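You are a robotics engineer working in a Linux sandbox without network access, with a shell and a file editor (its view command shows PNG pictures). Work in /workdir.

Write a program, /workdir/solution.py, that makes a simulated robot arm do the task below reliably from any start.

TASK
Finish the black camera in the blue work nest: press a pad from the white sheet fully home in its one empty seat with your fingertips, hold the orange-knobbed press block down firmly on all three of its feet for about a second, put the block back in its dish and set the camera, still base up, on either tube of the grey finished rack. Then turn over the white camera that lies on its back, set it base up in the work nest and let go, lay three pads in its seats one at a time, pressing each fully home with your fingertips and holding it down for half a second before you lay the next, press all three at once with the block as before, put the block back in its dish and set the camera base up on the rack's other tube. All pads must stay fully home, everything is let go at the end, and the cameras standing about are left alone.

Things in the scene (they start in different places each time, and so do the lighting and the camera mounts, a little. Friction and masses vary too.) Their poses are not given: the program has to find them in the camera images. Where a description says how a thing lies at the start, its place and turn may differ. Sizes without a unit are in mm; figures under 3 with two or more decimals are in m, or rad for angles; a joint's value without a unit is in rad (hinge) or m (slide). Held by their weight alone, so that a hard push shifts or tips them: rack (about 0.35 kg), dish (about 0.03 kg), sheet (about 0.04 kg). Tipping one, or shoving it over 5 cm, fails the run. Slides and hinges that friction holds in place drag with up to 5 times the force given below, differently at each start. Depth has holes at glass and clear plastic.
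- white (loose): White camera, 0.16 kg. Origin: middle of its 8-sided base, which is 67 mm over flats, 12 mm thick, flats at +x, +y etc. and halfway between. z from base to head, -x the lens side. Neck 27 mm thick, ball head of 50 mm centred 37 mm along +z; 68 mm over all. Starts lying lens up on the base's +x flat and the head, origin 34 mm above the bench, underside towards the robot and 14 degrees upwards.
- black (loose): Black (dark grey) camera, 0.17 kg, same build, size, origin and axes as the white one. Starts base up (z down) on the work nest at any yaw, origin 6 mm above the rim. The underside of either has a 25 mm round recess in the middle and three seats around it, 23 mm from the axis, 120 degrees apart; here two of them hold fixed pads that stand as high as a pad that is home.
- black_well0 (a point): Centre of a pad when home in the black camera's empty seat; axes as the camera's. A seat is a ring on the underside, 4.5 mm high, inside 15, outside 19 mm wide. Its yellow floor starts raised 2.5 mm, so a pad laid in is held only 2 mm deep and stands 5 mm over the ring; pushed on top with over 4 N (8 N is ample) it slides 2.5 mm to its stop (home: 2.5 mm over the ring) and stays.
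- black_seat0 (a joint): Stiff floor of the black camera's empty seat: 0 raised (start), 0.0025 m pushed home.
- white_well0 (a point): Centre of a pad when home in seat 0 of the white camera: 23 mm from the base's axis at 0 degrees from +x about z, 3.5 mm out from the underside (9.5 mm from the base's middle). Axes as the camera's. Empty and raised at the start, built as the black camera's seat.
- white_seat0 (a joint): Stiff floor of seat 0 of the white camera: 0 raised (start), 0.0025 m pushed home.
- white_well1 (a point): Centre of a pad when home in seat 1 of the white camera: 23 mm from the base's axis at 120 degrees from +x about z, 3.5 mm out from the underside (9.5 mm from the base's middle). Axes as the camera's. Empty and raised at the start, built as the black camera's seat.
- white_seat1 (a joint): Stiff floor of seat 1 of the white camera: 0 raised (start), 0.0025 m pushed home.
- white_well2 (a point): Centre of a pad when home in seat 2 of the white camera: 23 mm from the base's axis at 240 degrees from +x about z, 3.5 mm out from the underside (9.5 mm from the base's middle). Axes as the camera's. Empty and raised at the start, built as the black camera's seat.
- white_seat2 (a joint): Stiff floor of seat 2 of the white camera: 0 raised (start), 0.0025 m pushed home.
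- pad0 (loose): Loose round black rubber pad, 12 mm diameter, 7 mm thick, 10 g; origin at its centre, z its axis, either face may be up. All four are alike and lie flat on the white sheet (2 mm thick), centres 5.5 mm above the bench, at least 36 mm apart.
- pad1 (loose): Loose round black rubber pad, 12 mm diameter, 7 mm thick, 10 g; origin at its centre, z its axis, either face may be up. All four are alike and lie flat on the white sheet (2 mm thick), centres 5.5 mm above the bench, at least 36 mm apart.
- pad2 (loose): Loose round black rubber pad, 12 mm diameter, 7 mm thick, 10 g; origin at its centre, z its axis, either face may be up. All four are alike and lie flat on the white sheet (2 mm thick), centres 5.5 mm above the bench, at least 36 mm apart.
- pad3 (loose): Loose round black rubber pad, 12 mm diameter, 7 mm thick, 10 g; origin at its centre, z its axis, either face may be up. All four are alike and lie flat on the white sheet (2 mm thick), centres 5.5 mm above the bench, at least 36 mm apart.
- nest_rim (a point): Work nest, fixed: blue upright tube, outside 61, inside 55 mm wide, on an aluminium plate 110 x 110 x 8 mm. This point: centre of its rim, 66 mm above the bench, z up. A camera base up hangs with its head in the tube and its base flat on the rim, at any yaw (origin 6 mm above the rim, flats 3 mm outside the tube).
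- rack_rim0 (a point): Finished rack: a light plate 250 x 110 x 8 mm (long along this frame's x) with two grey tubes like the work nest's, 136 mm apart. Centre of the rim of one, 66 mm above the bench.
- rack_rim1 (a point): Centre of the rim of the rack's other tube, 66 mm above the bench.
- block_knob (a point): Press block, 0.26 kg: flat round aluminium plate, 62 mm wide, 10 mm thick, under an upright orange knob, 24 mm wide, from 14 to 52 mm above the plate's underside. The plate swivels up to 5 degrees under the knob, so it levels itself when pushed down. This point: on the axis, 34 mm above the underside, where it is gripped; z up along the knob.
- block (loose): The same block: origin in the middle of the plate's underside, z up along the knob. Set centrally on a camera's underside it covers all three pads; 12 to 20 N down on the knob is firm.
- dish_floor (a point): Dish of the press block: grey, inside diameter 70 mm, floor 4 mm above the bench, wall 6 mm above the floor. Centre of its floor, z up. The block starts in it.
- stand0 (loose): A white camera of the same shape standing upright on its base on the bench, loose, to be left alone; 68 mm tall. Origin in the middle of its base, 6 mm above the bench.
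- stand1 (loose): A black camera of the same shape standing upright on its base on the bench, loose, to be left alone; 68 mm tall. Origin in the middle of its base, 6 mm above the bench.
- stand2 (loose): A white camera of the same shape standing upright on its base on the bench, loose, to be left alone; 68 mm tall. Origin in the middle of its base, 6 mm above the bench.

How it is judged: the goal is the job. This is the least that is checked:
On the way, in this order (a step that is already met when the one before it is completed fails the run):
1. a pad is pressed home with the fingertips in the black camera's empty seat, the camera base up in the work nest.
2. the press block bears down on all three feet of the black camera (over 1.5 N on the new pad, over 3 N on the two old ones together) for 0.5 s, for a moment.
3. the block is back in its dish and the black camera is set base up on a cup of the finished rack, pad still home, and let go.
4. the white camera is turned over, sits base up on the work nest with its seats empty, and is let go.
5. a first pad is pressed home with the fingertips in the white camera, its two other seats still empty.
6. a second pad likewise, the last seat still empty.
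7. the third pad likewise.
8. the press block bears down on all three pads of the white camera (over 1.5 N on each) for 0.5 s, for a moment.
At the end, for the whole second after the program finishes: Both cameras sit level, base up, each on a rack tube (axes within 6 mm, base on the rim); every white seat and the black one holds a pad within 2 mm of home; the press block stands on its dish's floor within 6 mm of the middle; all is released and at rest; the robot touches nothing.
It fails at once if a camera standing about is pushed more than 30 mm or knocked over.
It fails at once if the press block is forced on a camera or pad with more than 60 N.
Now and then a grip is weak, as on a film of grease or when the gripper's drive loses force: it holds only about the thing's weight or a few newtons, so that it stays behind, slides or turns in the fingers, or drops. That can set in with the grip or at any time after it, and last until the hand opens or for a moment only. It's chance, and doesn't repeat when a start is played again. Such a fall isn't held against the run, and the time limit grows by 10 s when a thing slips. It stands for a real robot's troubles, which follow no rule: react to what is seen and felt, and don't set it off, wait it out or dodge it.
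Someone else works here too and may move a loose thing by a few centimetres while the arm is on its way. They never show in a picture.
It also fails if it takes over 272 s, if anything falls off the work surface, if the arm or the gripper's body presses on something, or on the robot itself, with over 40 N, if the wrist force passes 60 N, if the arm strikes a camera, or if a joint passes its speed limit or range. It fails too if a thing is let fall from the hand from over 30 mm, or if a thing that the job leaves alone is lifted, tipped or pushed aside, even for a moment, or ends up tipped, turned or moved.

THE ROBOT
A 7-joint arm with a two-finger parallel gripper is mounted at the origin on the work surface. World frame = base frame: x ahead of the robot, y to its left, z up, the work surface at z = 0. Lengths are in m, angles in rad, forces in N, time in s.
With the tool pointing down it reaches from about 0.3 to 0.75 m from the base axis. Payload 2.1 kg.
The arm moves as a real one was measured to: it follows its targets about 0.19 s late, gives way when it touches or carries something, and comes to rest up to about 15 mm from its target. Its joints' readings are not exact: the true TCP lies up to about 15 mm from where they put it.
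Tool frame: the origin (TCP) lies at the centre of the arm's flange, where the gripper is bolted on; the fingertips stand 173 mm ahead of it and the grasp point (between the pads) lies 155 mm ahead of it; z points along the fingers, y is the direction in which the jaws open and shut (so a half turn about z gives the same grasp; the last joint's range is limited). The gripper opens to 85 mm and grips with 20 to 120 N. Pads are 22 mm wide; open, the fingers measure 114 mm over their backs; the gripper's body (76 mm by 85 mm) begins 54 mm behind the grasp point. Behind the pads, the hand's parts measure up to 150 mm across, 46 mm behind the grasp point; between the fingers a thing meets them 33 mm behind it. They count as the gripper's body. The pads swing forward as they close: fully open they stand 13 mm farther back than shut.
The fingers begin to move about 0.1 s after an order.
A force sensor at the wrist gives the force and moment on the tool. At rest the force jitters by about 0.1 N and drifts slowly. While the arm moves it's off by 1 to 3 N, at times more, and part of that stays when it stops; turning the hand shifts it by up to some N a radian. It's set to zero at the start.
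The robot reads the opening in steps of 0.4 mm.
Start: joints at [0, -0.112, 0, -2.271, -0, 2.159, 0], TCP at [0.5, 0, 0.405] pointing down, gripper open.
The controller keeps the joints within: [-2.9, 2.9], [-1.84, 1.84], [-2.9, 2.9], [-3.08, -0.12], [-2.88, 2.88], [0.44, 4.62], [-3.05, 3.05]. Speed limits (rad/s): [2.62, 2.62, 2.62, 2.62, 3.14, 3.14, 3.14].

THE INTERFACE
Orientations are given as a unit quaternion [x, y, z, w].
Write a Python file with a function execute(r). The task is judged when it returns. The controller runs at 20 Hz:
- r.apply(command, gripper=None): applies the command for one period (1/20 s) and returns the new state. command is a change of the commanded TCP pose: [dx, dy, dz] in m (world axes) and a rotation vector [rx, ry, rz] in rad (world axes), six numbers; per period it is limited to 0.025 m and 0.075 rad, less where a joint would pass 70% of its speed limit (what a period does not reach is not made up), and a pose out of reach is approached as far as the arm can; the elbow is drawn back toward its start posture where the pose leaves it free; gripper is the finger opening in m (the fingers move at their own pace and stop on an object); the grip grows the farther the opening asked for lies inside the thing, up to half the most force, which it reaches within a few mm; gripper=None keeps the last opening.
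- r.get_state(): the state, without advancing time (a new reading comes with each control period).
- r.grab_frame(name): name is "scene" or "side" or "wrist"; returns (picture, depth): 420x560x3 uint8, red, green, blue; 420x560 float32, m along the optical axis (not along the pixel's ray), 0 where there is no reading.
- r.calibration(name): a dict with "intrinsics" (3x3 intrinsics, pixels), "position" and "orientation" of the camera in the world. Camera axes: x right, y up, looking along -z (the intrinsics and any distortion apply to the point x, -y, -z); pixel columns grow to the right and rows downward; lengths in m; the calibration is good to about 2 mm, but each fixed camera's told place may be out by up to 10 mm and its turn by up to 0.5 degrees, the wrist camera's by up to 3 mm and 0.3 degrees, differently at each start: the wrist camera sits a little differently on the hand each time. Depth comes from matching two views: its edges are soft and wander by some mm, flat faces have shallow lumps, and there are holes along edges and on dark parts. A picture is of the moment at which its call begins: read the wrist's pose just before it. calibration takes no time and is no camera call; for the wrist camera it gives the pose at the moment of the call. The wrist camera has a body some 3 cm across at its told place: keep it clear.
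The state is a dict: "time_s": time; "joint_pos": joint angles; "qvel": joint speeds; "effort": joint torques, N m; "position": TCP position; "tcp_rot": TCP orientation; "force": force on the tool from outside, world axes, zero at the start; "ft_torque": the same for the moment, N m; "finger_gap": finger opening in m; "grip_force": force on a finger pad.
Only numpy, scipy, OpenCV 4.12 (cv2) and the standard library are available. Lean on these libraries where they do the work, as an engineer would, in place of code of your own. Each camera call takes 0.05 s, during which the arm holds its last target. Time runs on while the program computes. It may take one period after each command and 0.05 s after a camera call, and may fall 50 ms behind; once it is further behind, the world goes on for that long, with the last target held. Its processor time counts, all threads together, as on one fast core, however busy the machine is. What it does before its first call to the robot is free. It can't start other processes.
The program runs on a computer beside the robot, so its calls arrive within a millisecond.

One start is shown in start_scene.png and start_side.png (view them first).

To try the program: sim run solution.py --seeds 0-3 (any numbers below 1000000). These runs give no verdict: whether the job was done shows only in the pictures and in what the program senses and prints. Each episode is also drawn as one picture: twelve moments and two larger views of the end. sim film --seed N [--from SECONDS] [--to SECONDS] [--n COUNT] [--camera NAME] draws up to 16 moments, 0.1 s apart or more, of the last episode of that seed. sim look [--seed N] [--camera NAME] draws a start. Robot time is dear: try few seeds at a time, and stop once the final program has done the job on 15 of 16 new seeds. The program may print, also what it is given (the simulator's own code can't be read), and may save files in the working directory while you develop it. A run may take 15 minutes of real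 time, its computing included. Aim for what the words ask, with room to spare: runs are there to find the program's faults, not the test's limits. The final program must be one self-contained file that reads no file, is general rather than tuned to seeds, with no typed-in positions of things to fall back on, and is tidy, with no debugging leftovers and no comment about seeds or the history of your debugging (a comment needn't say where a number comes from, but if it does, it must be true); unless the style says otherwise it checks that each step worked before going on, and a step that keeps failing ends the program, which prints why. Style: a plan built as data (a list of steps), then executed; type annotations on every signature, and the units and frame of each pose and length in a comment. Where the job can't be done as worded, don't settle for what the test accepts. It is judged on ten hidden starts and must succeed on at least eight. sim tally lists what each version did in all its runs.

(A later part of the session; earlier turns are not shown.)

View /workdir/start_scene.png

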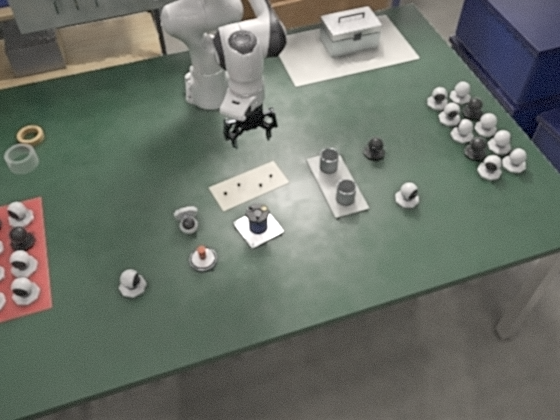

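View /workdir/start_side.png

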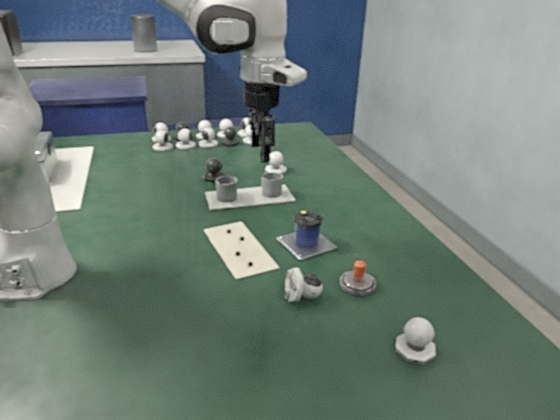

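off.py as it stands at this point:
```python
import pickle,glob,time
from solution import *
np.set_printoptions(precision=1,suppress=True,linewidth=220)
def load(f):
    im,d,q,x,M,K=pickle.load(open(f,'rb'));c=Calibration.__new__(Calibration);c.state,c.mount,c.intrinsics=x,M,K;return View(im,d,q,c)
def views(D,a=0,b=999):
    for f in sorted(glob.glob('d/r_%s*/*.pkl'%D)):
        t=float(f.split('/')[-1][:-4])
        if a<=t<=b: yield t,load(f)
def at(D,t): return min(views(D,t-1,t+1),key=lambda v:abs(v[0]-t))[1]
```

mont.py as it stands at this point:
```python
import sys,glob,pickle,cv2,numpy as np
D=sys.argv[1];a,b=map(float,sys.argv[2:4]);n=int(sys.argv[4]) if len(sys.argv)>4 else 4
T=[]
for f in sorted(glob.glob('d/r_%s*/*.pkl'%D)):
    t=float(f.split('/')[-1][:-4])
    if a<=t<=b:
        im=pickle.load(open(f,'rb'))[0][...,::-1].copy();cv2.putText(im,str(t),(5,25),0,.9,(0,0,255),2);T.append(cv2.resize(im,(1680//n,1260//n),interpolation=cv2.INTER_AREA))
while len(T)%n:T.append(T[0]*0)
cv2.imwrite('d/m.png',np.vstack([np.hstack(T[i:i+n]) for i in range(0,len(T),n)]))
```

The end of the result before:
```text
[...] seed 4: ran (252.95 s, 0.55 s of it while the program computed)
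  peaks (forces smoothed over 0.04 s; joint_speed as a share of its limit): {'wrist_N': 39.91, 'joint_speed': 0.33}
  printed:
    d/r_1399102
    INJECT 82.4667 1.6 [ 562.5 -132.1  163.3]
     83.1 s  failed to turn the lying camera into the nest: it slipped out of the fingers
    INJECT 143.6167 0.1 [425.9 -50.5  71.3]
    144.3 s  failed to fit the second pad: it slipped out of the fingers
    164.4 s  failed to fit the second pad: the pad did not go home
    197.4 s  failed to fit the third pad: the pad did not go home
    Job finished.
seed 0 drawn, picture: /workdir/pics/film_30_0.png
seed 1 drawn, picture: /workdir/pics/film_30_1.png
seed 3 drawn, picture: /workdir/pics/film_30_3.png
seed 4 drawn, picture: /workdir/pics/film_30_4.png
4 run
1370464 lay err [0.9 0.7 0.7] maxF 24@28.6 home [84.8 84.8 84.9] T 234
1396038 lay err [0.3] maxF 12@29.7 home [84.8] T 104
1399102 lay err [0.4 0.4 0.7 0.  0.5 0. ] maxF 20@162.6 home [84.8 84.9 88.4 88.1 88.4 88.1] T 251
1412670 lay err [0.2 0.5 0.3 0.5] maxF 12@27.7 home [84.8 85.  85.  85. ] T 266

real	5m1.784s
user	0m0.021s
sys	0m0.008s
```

```bash
cd /workdir; f(){ awk "\$1>$2&&\$1<$3" d/r_$1*/trace.txt | grep -v " look \|settle.*True\|set_fingers ( [02][0.]" | cut -c1-230; echo; }; f 1396 78 105; grep "settle" d/r_1396*/trace.txt | tail -8 | cut -c1-170; f 137 20 40; f 137 130 176 | grep "find_pads\|##"; f 1399 144 205; python3 - <<'E'
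from off import *
L=pickle.load(open('d/r_1396038/log.p','rb'))
np.set_printoptions(precision=2)
for l in L[-330::30]+L[-1:]: print(l[0]['time_s'],l[0]['joint_pos'],l[1])
print(joint_path(l[0]['joint_pos'],l[1],np.array([.654,0,.15,0,0])))
E
python3 mont.py 137 21 34;cp d/m.png d/a.png; python3 mont.py 1399 144 167;python3 -c "
import cv2,numpy as np
cv2.imwrite('d/m.png',np.vstack([cv2.imread('d/%s.png'%x) for x in 'am']))"
```

View /workdir/d/m.png

```text
80.60 find_upturned ( [635.6 304.7  66. ]) -> ([634.5 303.2  78. ] 733.0382858376184) dt 0.00 
80.60 find_empty_seats () -> () dt 0.00 
80.60 ##  80.6 s  done: set the camera on the rack
82.40 find_upturned ( [633.8   2.6  66. ]) -> None dt 0.00 
82.40 find_tube (.. [633.8   2.6  66. ] 15.0) -> [634.1   2.1  66. ] dt 0.00 
84.25 find_lying ((..)) -> [ 416.8 -257.    34.   -77.7] dt 0.00 
86.85 find_lying ((..)) -> [ 417.3 -257.8   34.   -93. ] dt 0.00 
89.30 set_fingers ( 70.0) -> None dt 0.35 tip [ 421.  -257.2   19.7] err [0.7 0.8 0.1] gap 69.9 gf 0 F [-0.1 -0.1 -0.6] yt [-5.3 12. ]
89.95 set_fingers ( 57.0) -> None dt 0.25 tip [ 421.4 -257.6   20.4] err [1.  0.4 0.7] gap 65.7 gf 66 F [-0.5 -0.   0.3] yt [-5.3 12. ]
91.35 find_held_camera () -> ([  1.4   0.  155.6] -1116.610161673688) dt 0.00 
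94.55 find_held_camera () -> ([  1.6   0.  155.8] -1117.1914315235954) dt 0.00 
97.15 find_held_camera () -> ([  1.8   0.  155.6] -1118.0054808808206) dt 0.00 
101.85 press ( 3600.0 100.0 58.984789309234124) -> 67.03812140549384 dt 1.75 tip [629.8 -10.4  67. ] err [ 0.  -0.1  0.1] gap 65.7 gf 67 F [-0.7  0.7  0.7] yt [ 70.2 -64.1]
101.90 find_held_camera () -> ([  1.3   0.  156. ] -1117.5404217587184) dt 0.00 
102.35 set_fingers ( 85.0) -> None dt 0.45 tip [630.  -10.9  67.4] err [ 0.3 -0.6  0.5] gap 84.8 gf 0 F [-0.9 -0.1 -1. ] yt [ 70.2 -64.1]
103.85 ## 103.8 s  failed to turn the lying camera into the nest: the way is out of the arm's reach
103.85 ## 103.8 s  failed to turn the lying camera into the nest: the way is out of the arm's reach
103.85 ## 103.8 s  failed to turn the lying camera into the nest: the way is out of the arm's reach
103.85 ## 103.8 s  failed to turn the lying camera into the nest: the way is out of the arm's reach
103.85 ## Stopping: could not turn the lying camera into the nest in 4 tries.

87.75 settle ( 3.0) -> True dt 0.35 tip [ 411.4 -257.3   57.9] err [-0.6 -0.1 -0.9] gap 84.8 gf 0 F [ 0.2 -0.4 -0.3] yt [-5.3 12. ]
88.95 settle ( 1.5) -> True dt 0.40 tip [ 420.6 -257.8   19.7] err [ 0.3  0.2 -0. ] gap 84.8 gf 0 F [ 0.  -0.1 -0.2] yt [-5.3 12. ]
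91.30 settle ( 5.0) -> True dt 0.25 tip [ 423.  -257.9  166.3] err [ 1.6 -0.2  1.3] gap 65.7 gf 67 F [ 0.  -0.5 -2.2] yt [-5.3 12. ]
94.50 settle ( 4.0) -> True dt 0.25 tip [627.5 -13.4 158.7] err [-1.1 -0.2 -1.9] gap 65.7 gf 67 F [-0.9  0.3 -2.6] yt [ 70.2 -64. ]
97.10 settle ( 2.0) -> True dt 2.15 tip [629.3 -13.  141. ] err [0.1 0.1 0.1] gap 65.7 gf 67 F [-0.6 -0.6 -2.9] yt [ 70.2 -64. ]
98.35 settle ( 1.5) -> True dt 0.80 tip [629.  -11.2 125.5] err [-0.4  0.2 -0.5] gap 65.7 gf 67 F [-1.1 -0.5 -3. ] yt [ 70.2 -64.1]
100.10 settle ( 3.0) -> True dt 0.15 tip [629.   -9.6  69.9] err [-0.4  1.8 -0.1] gap 65.7 gf 67 F [-0.8  0.7 -3.2] yt [ 70.2 -64.1]
103.35 settle ( 5.0) -> True dt 0.20 tip [639.6  15.2 111.5] err [0.8 0.1 1.5] gap 84.8 gf 0 F [-1.2  0.4 -0.4] yt [ 70.2 -64.1]
20.41 ## INJECT 20.4083 0.1 [489.8 -22.9 106.6]
21.06 ##  21.1 s  failed to fit the black camera's pad: it slipped out of the fingers
21.36 find_pads () -> (([501.6  51.5  78. ] 7.681034505367279) ([521.5   6.5   0. ] 10.312780737876892)) dt 0.00 
25.21 settle ( 2.0) -> False dt 2.25 tip [534.4   5.8  37.8] err [ 2.9 -0.8  7.8] gap 25.9 gf 4 F [-1.5 -0.7  7.9] yt [0.7 0. ]
25.26 find_pads () -> (([520.6   7.1   0. ] 10.627362877130508) ([502.5  49.2  78. ] 7.808491587638855) ([510.1  89.8  78. ] 6.704375147819519)) dt 0.00 
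27.96 settle ( 2.0) -> False dt 2.25 tip [534.6   5.3  36.2] err [14.  -1.8 26.2] gap 25.9 gf 11 F [ 0.2 -3.  20.7] yt [0.7 0. ]
30.66 settle ( 0.5) -> False dt 2.25 tip [534.9   5.4  36. ] err [14.2 -1.7 32.8] gap 25.9 gf 12 F [-0.  -3.4 23.1] yt [0.7 0. ]
30.66 ##  30.7 s  failed to fit the black camera's pad: the fingers did not get down around the pad
33.01 find_pads () -> (([ 466.1 -110.5    2. ] 7.103366777300835) ([497.9  56.1  78. ] 7.408842444419861)) dt 0.00 
35.36 find_pads () -> (([ 429.8 -145.6    2. ] 7.141046226024628) ([ 465.9 -110.     2. ] 6.977005861699581)) dt 0.00 
38.16 set_fingers ( 15.0) -> None dt 0.30 tip [ 465.7 -109.6    5. ] err [-0.2  0.4 -0.2] gap 14.9 gf 0 F [-0.4 -0.   0. ] yt [-13.3   0. ]
38.81 set_fingers ( 9.000000000000002) -> None dt 0.25 tip [ 465.7 -109.7    5. ] err [-0.2  0.3 -0.2] gap 9.2 gf 16 F [-0.2 -0.2  1.3] yt [-13.3   0. ]

138.81 ## 138.8 s  done: fit the first pad
140.61 find_pads () -> (([ 438.5 -207.6    2. ] 7.016162388026714)) dt 0.00 
141.96 find_pads () -> (([ 438.5 -207.5    2. ] 6.930197589099407)) dt 0.00 
157.51 ## 157.5 s  done: fit the second pad
158.71 find_pads () -> () dt 0.00 
161.01 find_pads () -> () dt 0.00 
162.91 find_pads () -> () dt 0.00 
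164.56 find_pads () -> () dt 0.00 
166.26 find_pads () -> () dt 0.00 
168.11 find_pads () -> () dt 0.00 
170.11 find_pads () -> () dt 0.00 
172.11 find_pads () -> () dt 0.00 
174.11 find_pads () -> () dt 0.00 
175.91 find_pads () -> () dt 0.00 
175.91 ## 175.9 s  failed to fit the third pad: could not see a loose pad anywhere on the bench
144.27 ## 144.3 s  failed to fit the second pad: it slipped out of the fingers
144.87 find_pads () -> (([421.7 -97.8   2. ] 6.906050723046064) ([437.3 -45.3   2. ] 10.857481509447098)) dt 0.00 
146.17 find_pads () -> (([421.4 -97.3   2. ] 7.013675291091204) ([437.2 -45.1   2. ] 11.111119762063026)) dt 0.00 
149.07 set_fingers ( 15.0) -> None dt 0.30 tip [437.1 -45.5   5.1] err [-0.1 -0.4 -0.1] gap 14.9 gf 0 F [0.2 0.8 0.5] yt [-5.9  0. ]
149.72 set_fingers ( 9.000000000000002) -> None dt 0.25 tip [437.1 -45.4   5.1] err [-0.1 -0.3 -0.1] gap 9.2 gf 9 F [ 0.2 -0.   0.5] yt [-5.9  0. ]
152.27 find_empty_seats () -> (([540.7 -46.1  80.5] [-294.9   47.6 1000. ]) ([545.   -6.4  80.5] [ -71.7   58.8 1000. ])) dt 0.00 
154.27 creep ( 83.63431455437549) -> None dt 0.70 tip [545.2  -5.8  83.9] err [0.2 0.6 0.2] gap 9.2 gf 9 F [ 0.8 -0.2  1.1] yt [-3.1  0. ]
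157.97 settle ( 1.0) -> False dt 2.25 tip [545.9  -6.3  92.2] err [0.8 0.1 1.7] gap 0.0 gf 1 F [0.5 0.4 3. ] yt [-3.1  0. ]
160.42 press ( 26000.0 800.0 73.0) -> 88.42639725142746 dt 2.25 tip [544.4  -6.4  88.3] err [ 0.7 -0.   0.9] gap 0.0 gf 8 F [-0.2  0.2 16. ] yt [-3.1  0. ]
162.57 press ( 36400.0 800.0 73.0) -> 88.10746193392902 dt 2.15 tip [544.5  -6.3  87.9] err [ 0.9 -0.   1.2] gap 0.0 gf 10 F [-0.3  0.3 20.4] yt [-3.1  0. ]
164.37 find_empty_seats () -> (([540.9 -46.2  80.5] [-145.5  -89.4 1000. ])) dt 0.00 
164.37 find_upturned ( [554.  -29.9  66. ]) -> ([554.9 -27.8  78. ] 418.8790204786391) dt 0.00 
164.37 ## 164.4 s  failed to fit the second pad: the pad did not go home
165.42 find_pads () -> (([544.8  -6.1  78. ] 10.31765341758728)) dt 0.00 
169.27 set_fingers ( 15.0) -> None dt 0.30 tip [544.6  -6.5  83.5] err [-0.2 -0.3 -0.2] gap 14.9 gf 0 F [0.2 0.4 0.2] yt [-0.7  0. ]
169.92 set_fingers ( 9.000000000000002) -> None dt 0.25 tip [544.6  -6.4  83.5] err [-0.1 -0.3 -0.2] gap 9.2 gf 7 F [0.1 0.7 1.8] yt [-0.7  0. ]
173.17 set_fingers ( 26.0) -> None dt 0.35 tip [437.3 -44.4   8. ] err [0.3 0.6 0. ] gap 25.9 gf 0 F [ 0.1  0.5 -0.1] yt [-5.9  0. ]
175.47 find_empty_seats () -> (([540.9 -46.1  80.5] [-140.4  -91.8 1000. ])) dt 0.00 
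175.47 find_upturned ( [554.  -29.9  66. ]) -> ([554.8 -27.8  78. ] 418.8790204786391) dt 0.00 
175.47 ## 175.5 s  done: fit the second pad
177.02 find_pads () -> (([421.5 -97.8   2. ] 6.867203861474991) ([437.9 -44.5   2. ] 10.860389098525047)) dt 0.00 
178.37 find_pads () -> (([421.4 -97.4   2. ] 6.971567869186401) ([438.  -44.2   2. ] 11.107911355793476)) dt 0.00 
182.12 set_fingers ( 15.0) -> None dt 0.30 tip [438.1 -44.7   5.3] err [ 0.1 -0.5  0.1] gap 14.9 gf 0 F [ 0.2  0.3 -0.6] yt [-5.8  0. ]
182.77 set_fingers ( 9.000000000000002) -> None dt 0.25 tip [438.1 -44.6   5.3] err [ 0.1 -0.4  0.1] gap 9.2 gf 8 F [ 0.6  0.2 -0.1] yt [-5.8  0. ]
185.27 find_empty_seats () -> (([540.8 -46.2  80.5] [ -78.1   62.7 1000. ])) dt 0.00 
187.22 creep ( 83.79029552536086) -> None dt 0.70 tip [540.9 -46.2  84.2] err [-0.1  0.1  0.4] gap 9.2 gf 8 F [0.9 0.3 0.2] yt [-3.1  0. ]
190.92 settle ( 1.0) -> False dt 2.25 tip [541.7 -46.2  92.2] err [0.8 0.  1.7] gap 0.0 gf 1 F [ 0.3 -0.4  2.8] yt [-3.1  0. ]
193.42 press ( 26000.0 800.0 73.0) -> 88.39549509459503 dt 2.30 tip [540.1 -46.1  88.3] err [ 0.7 -0.1  1. ] gap 0.0 gf 8 F [-0.4  0.5 15.4] yt [-3.1  0. ]
195.57 press ( 36400.0 800.0 73.0) -> 88.06801997437935 dt 2.15 tip [540.1 -46.   87.8] err [ 0.9 -0.1  1.2] gap 0.0 gf 10 F [-0.7  0.3 20.4] yt [-3.1  0. ]
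197.42 find_empty_seats () -> () dt 0.00 
197.42 find_upturned ( [554.  -29.9  66. ]) -> ([555.  -27.8  78. ] 418.8790204786391) dt 0.00 
197.42 ## 197.4 s  failed to fit the third pad: the pad did not go home
198.97 find_pads () -> (([540.5 -46.1  78. ] 10.5658620595932)) dt 0.00 
202.52 settle ( 0.5) -> False dt 2.25 tip [540.7 -45.5  83.6] err [ 0.1  0.6 -0.1] gap 25.9 gf 0 F [ 0.3  0.5 -0.2] yt [-4.9  0. ]
202.82 set_fingers ( 15.0) -> None dt 0.30 tip [540.6 -45.5  83.6] err [ 0.1  0.6 -0.1] gap 14.9 gf 0 F [ 0.5  0.4 -0.6] yt [-4.9  0. ]
203.47 set_fingers ( 9.000000000000002) -> None dt 0.25 tip [540.7 -45.7  83.6] err [ 0.1  0.3 -0.1] gap 9.2 gf 6 F [0.5 0.4 0.2] yt [-4.9  0. ]

87.2 [-0.44  0.02 -0.13 -2.62  0.28  2.82 -0.75] [ 0.41 -0.26  0.07 -0.09  0.21]
88.7 [-0.56  0.25  0.04 -2.55  0.43  2.98 -0.86] [ 0.42 -0.26  0.02 -0.09  0.21]
90.2 [-0.62  0.25  0.09 -2.55  0.39  2.98 -0.84] [ 0.42 -0.26  0.04 -0.09  0.21]
91.75 [-0.61 -0.13  0.04 -2.54  0.15  2.59 -0.63] [ 0.43 -0.25  0.16 -0.04  0.15]
93.25 [-0.14  0.48  0.16 -1.66 -0.48  1.64 -0.52] [ 0.57 -0.08  0.16  0.85 -0.74]
94.8 [ 0.4   0.94 -0.13 -1.13 -0.77  1.34 -0.8 ] [ 0.63 -0.01  0.15  1.23 -1.12]
96.3 [ 0.49  0.99 -0.28 -1.13 -0.66  1.39 -0.83] [ 0.63 -0.01  0.14  1.23 -1.12]
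97.85 [ 0.53  1.03 -0.35 -1.12 -0.61  1.41 -0.84] [ 0.63 -0.01  0.13  1.23 -1.12]
99.35 [ 0.55  1.08 -0.38 -1.1  -0.57  1.44 -0.85] [ 0.63 -0.01  0.09  1.23 -1.12]
100.85 [ 0.54  1.16 -0.39 -1.05 -0.54  1.46 -0.83] [ 0.63 -0.01  0.07  1.23 -1.12]
102.4 [ 0.55  1.16 -0.39 -1.05 -0.54  1.46 -0.83] [ 0.63 -0.01  0.07  1.23 -1.12]
103.85 [ 0.57  1.12 -0.42 -0.95 -0.53  1.33 -0.89] [ 0.64  0.02  0.15  1.23 -1.12]
[[ 0.57  1.1  -0.4  -0.96 -0.52  1.31 -0.93]
 [ 0.5   1.14 -0.39 -0.81 -0.42  1.24 -0.92]
 [ 0.43  1.19 -0.37 -0.66 -0.34  1.18 -0.88]
 [ 0.36  1.23 -0.35 -0.53 -0.25  1.12 -0.83]
 [ 0.32  1.17 -0.32 -0.59 -0.18  1.16 -0.74]
 [ 0.29  1.06 -0.3  -0.76 -0.12  1.26 -0.65]
 [ 0.27  0.96 -0.28 -0.91 -0.06  1.36 -0.56]
 [ 0.26  0.86 -0.28 -1.06 -0.    1.48 -0.48]
 [ 0.25  0.76 -0.28 -1.22  0.05  1.61 -0.41]
 [ 0.25  0.67 -0.29 -1.36  0.1   1.75 -0.34]
 [ 0.26  0.59 -0.31 -1.5   0.14  1.89 -0.27]
 [ 0.28  0.52 -0.32 -1.64  0.16  2.03 -0.2 ]
 [ 0.3   0.45 -0.34 -1.76  0.18  2.18 -0.11]]
```

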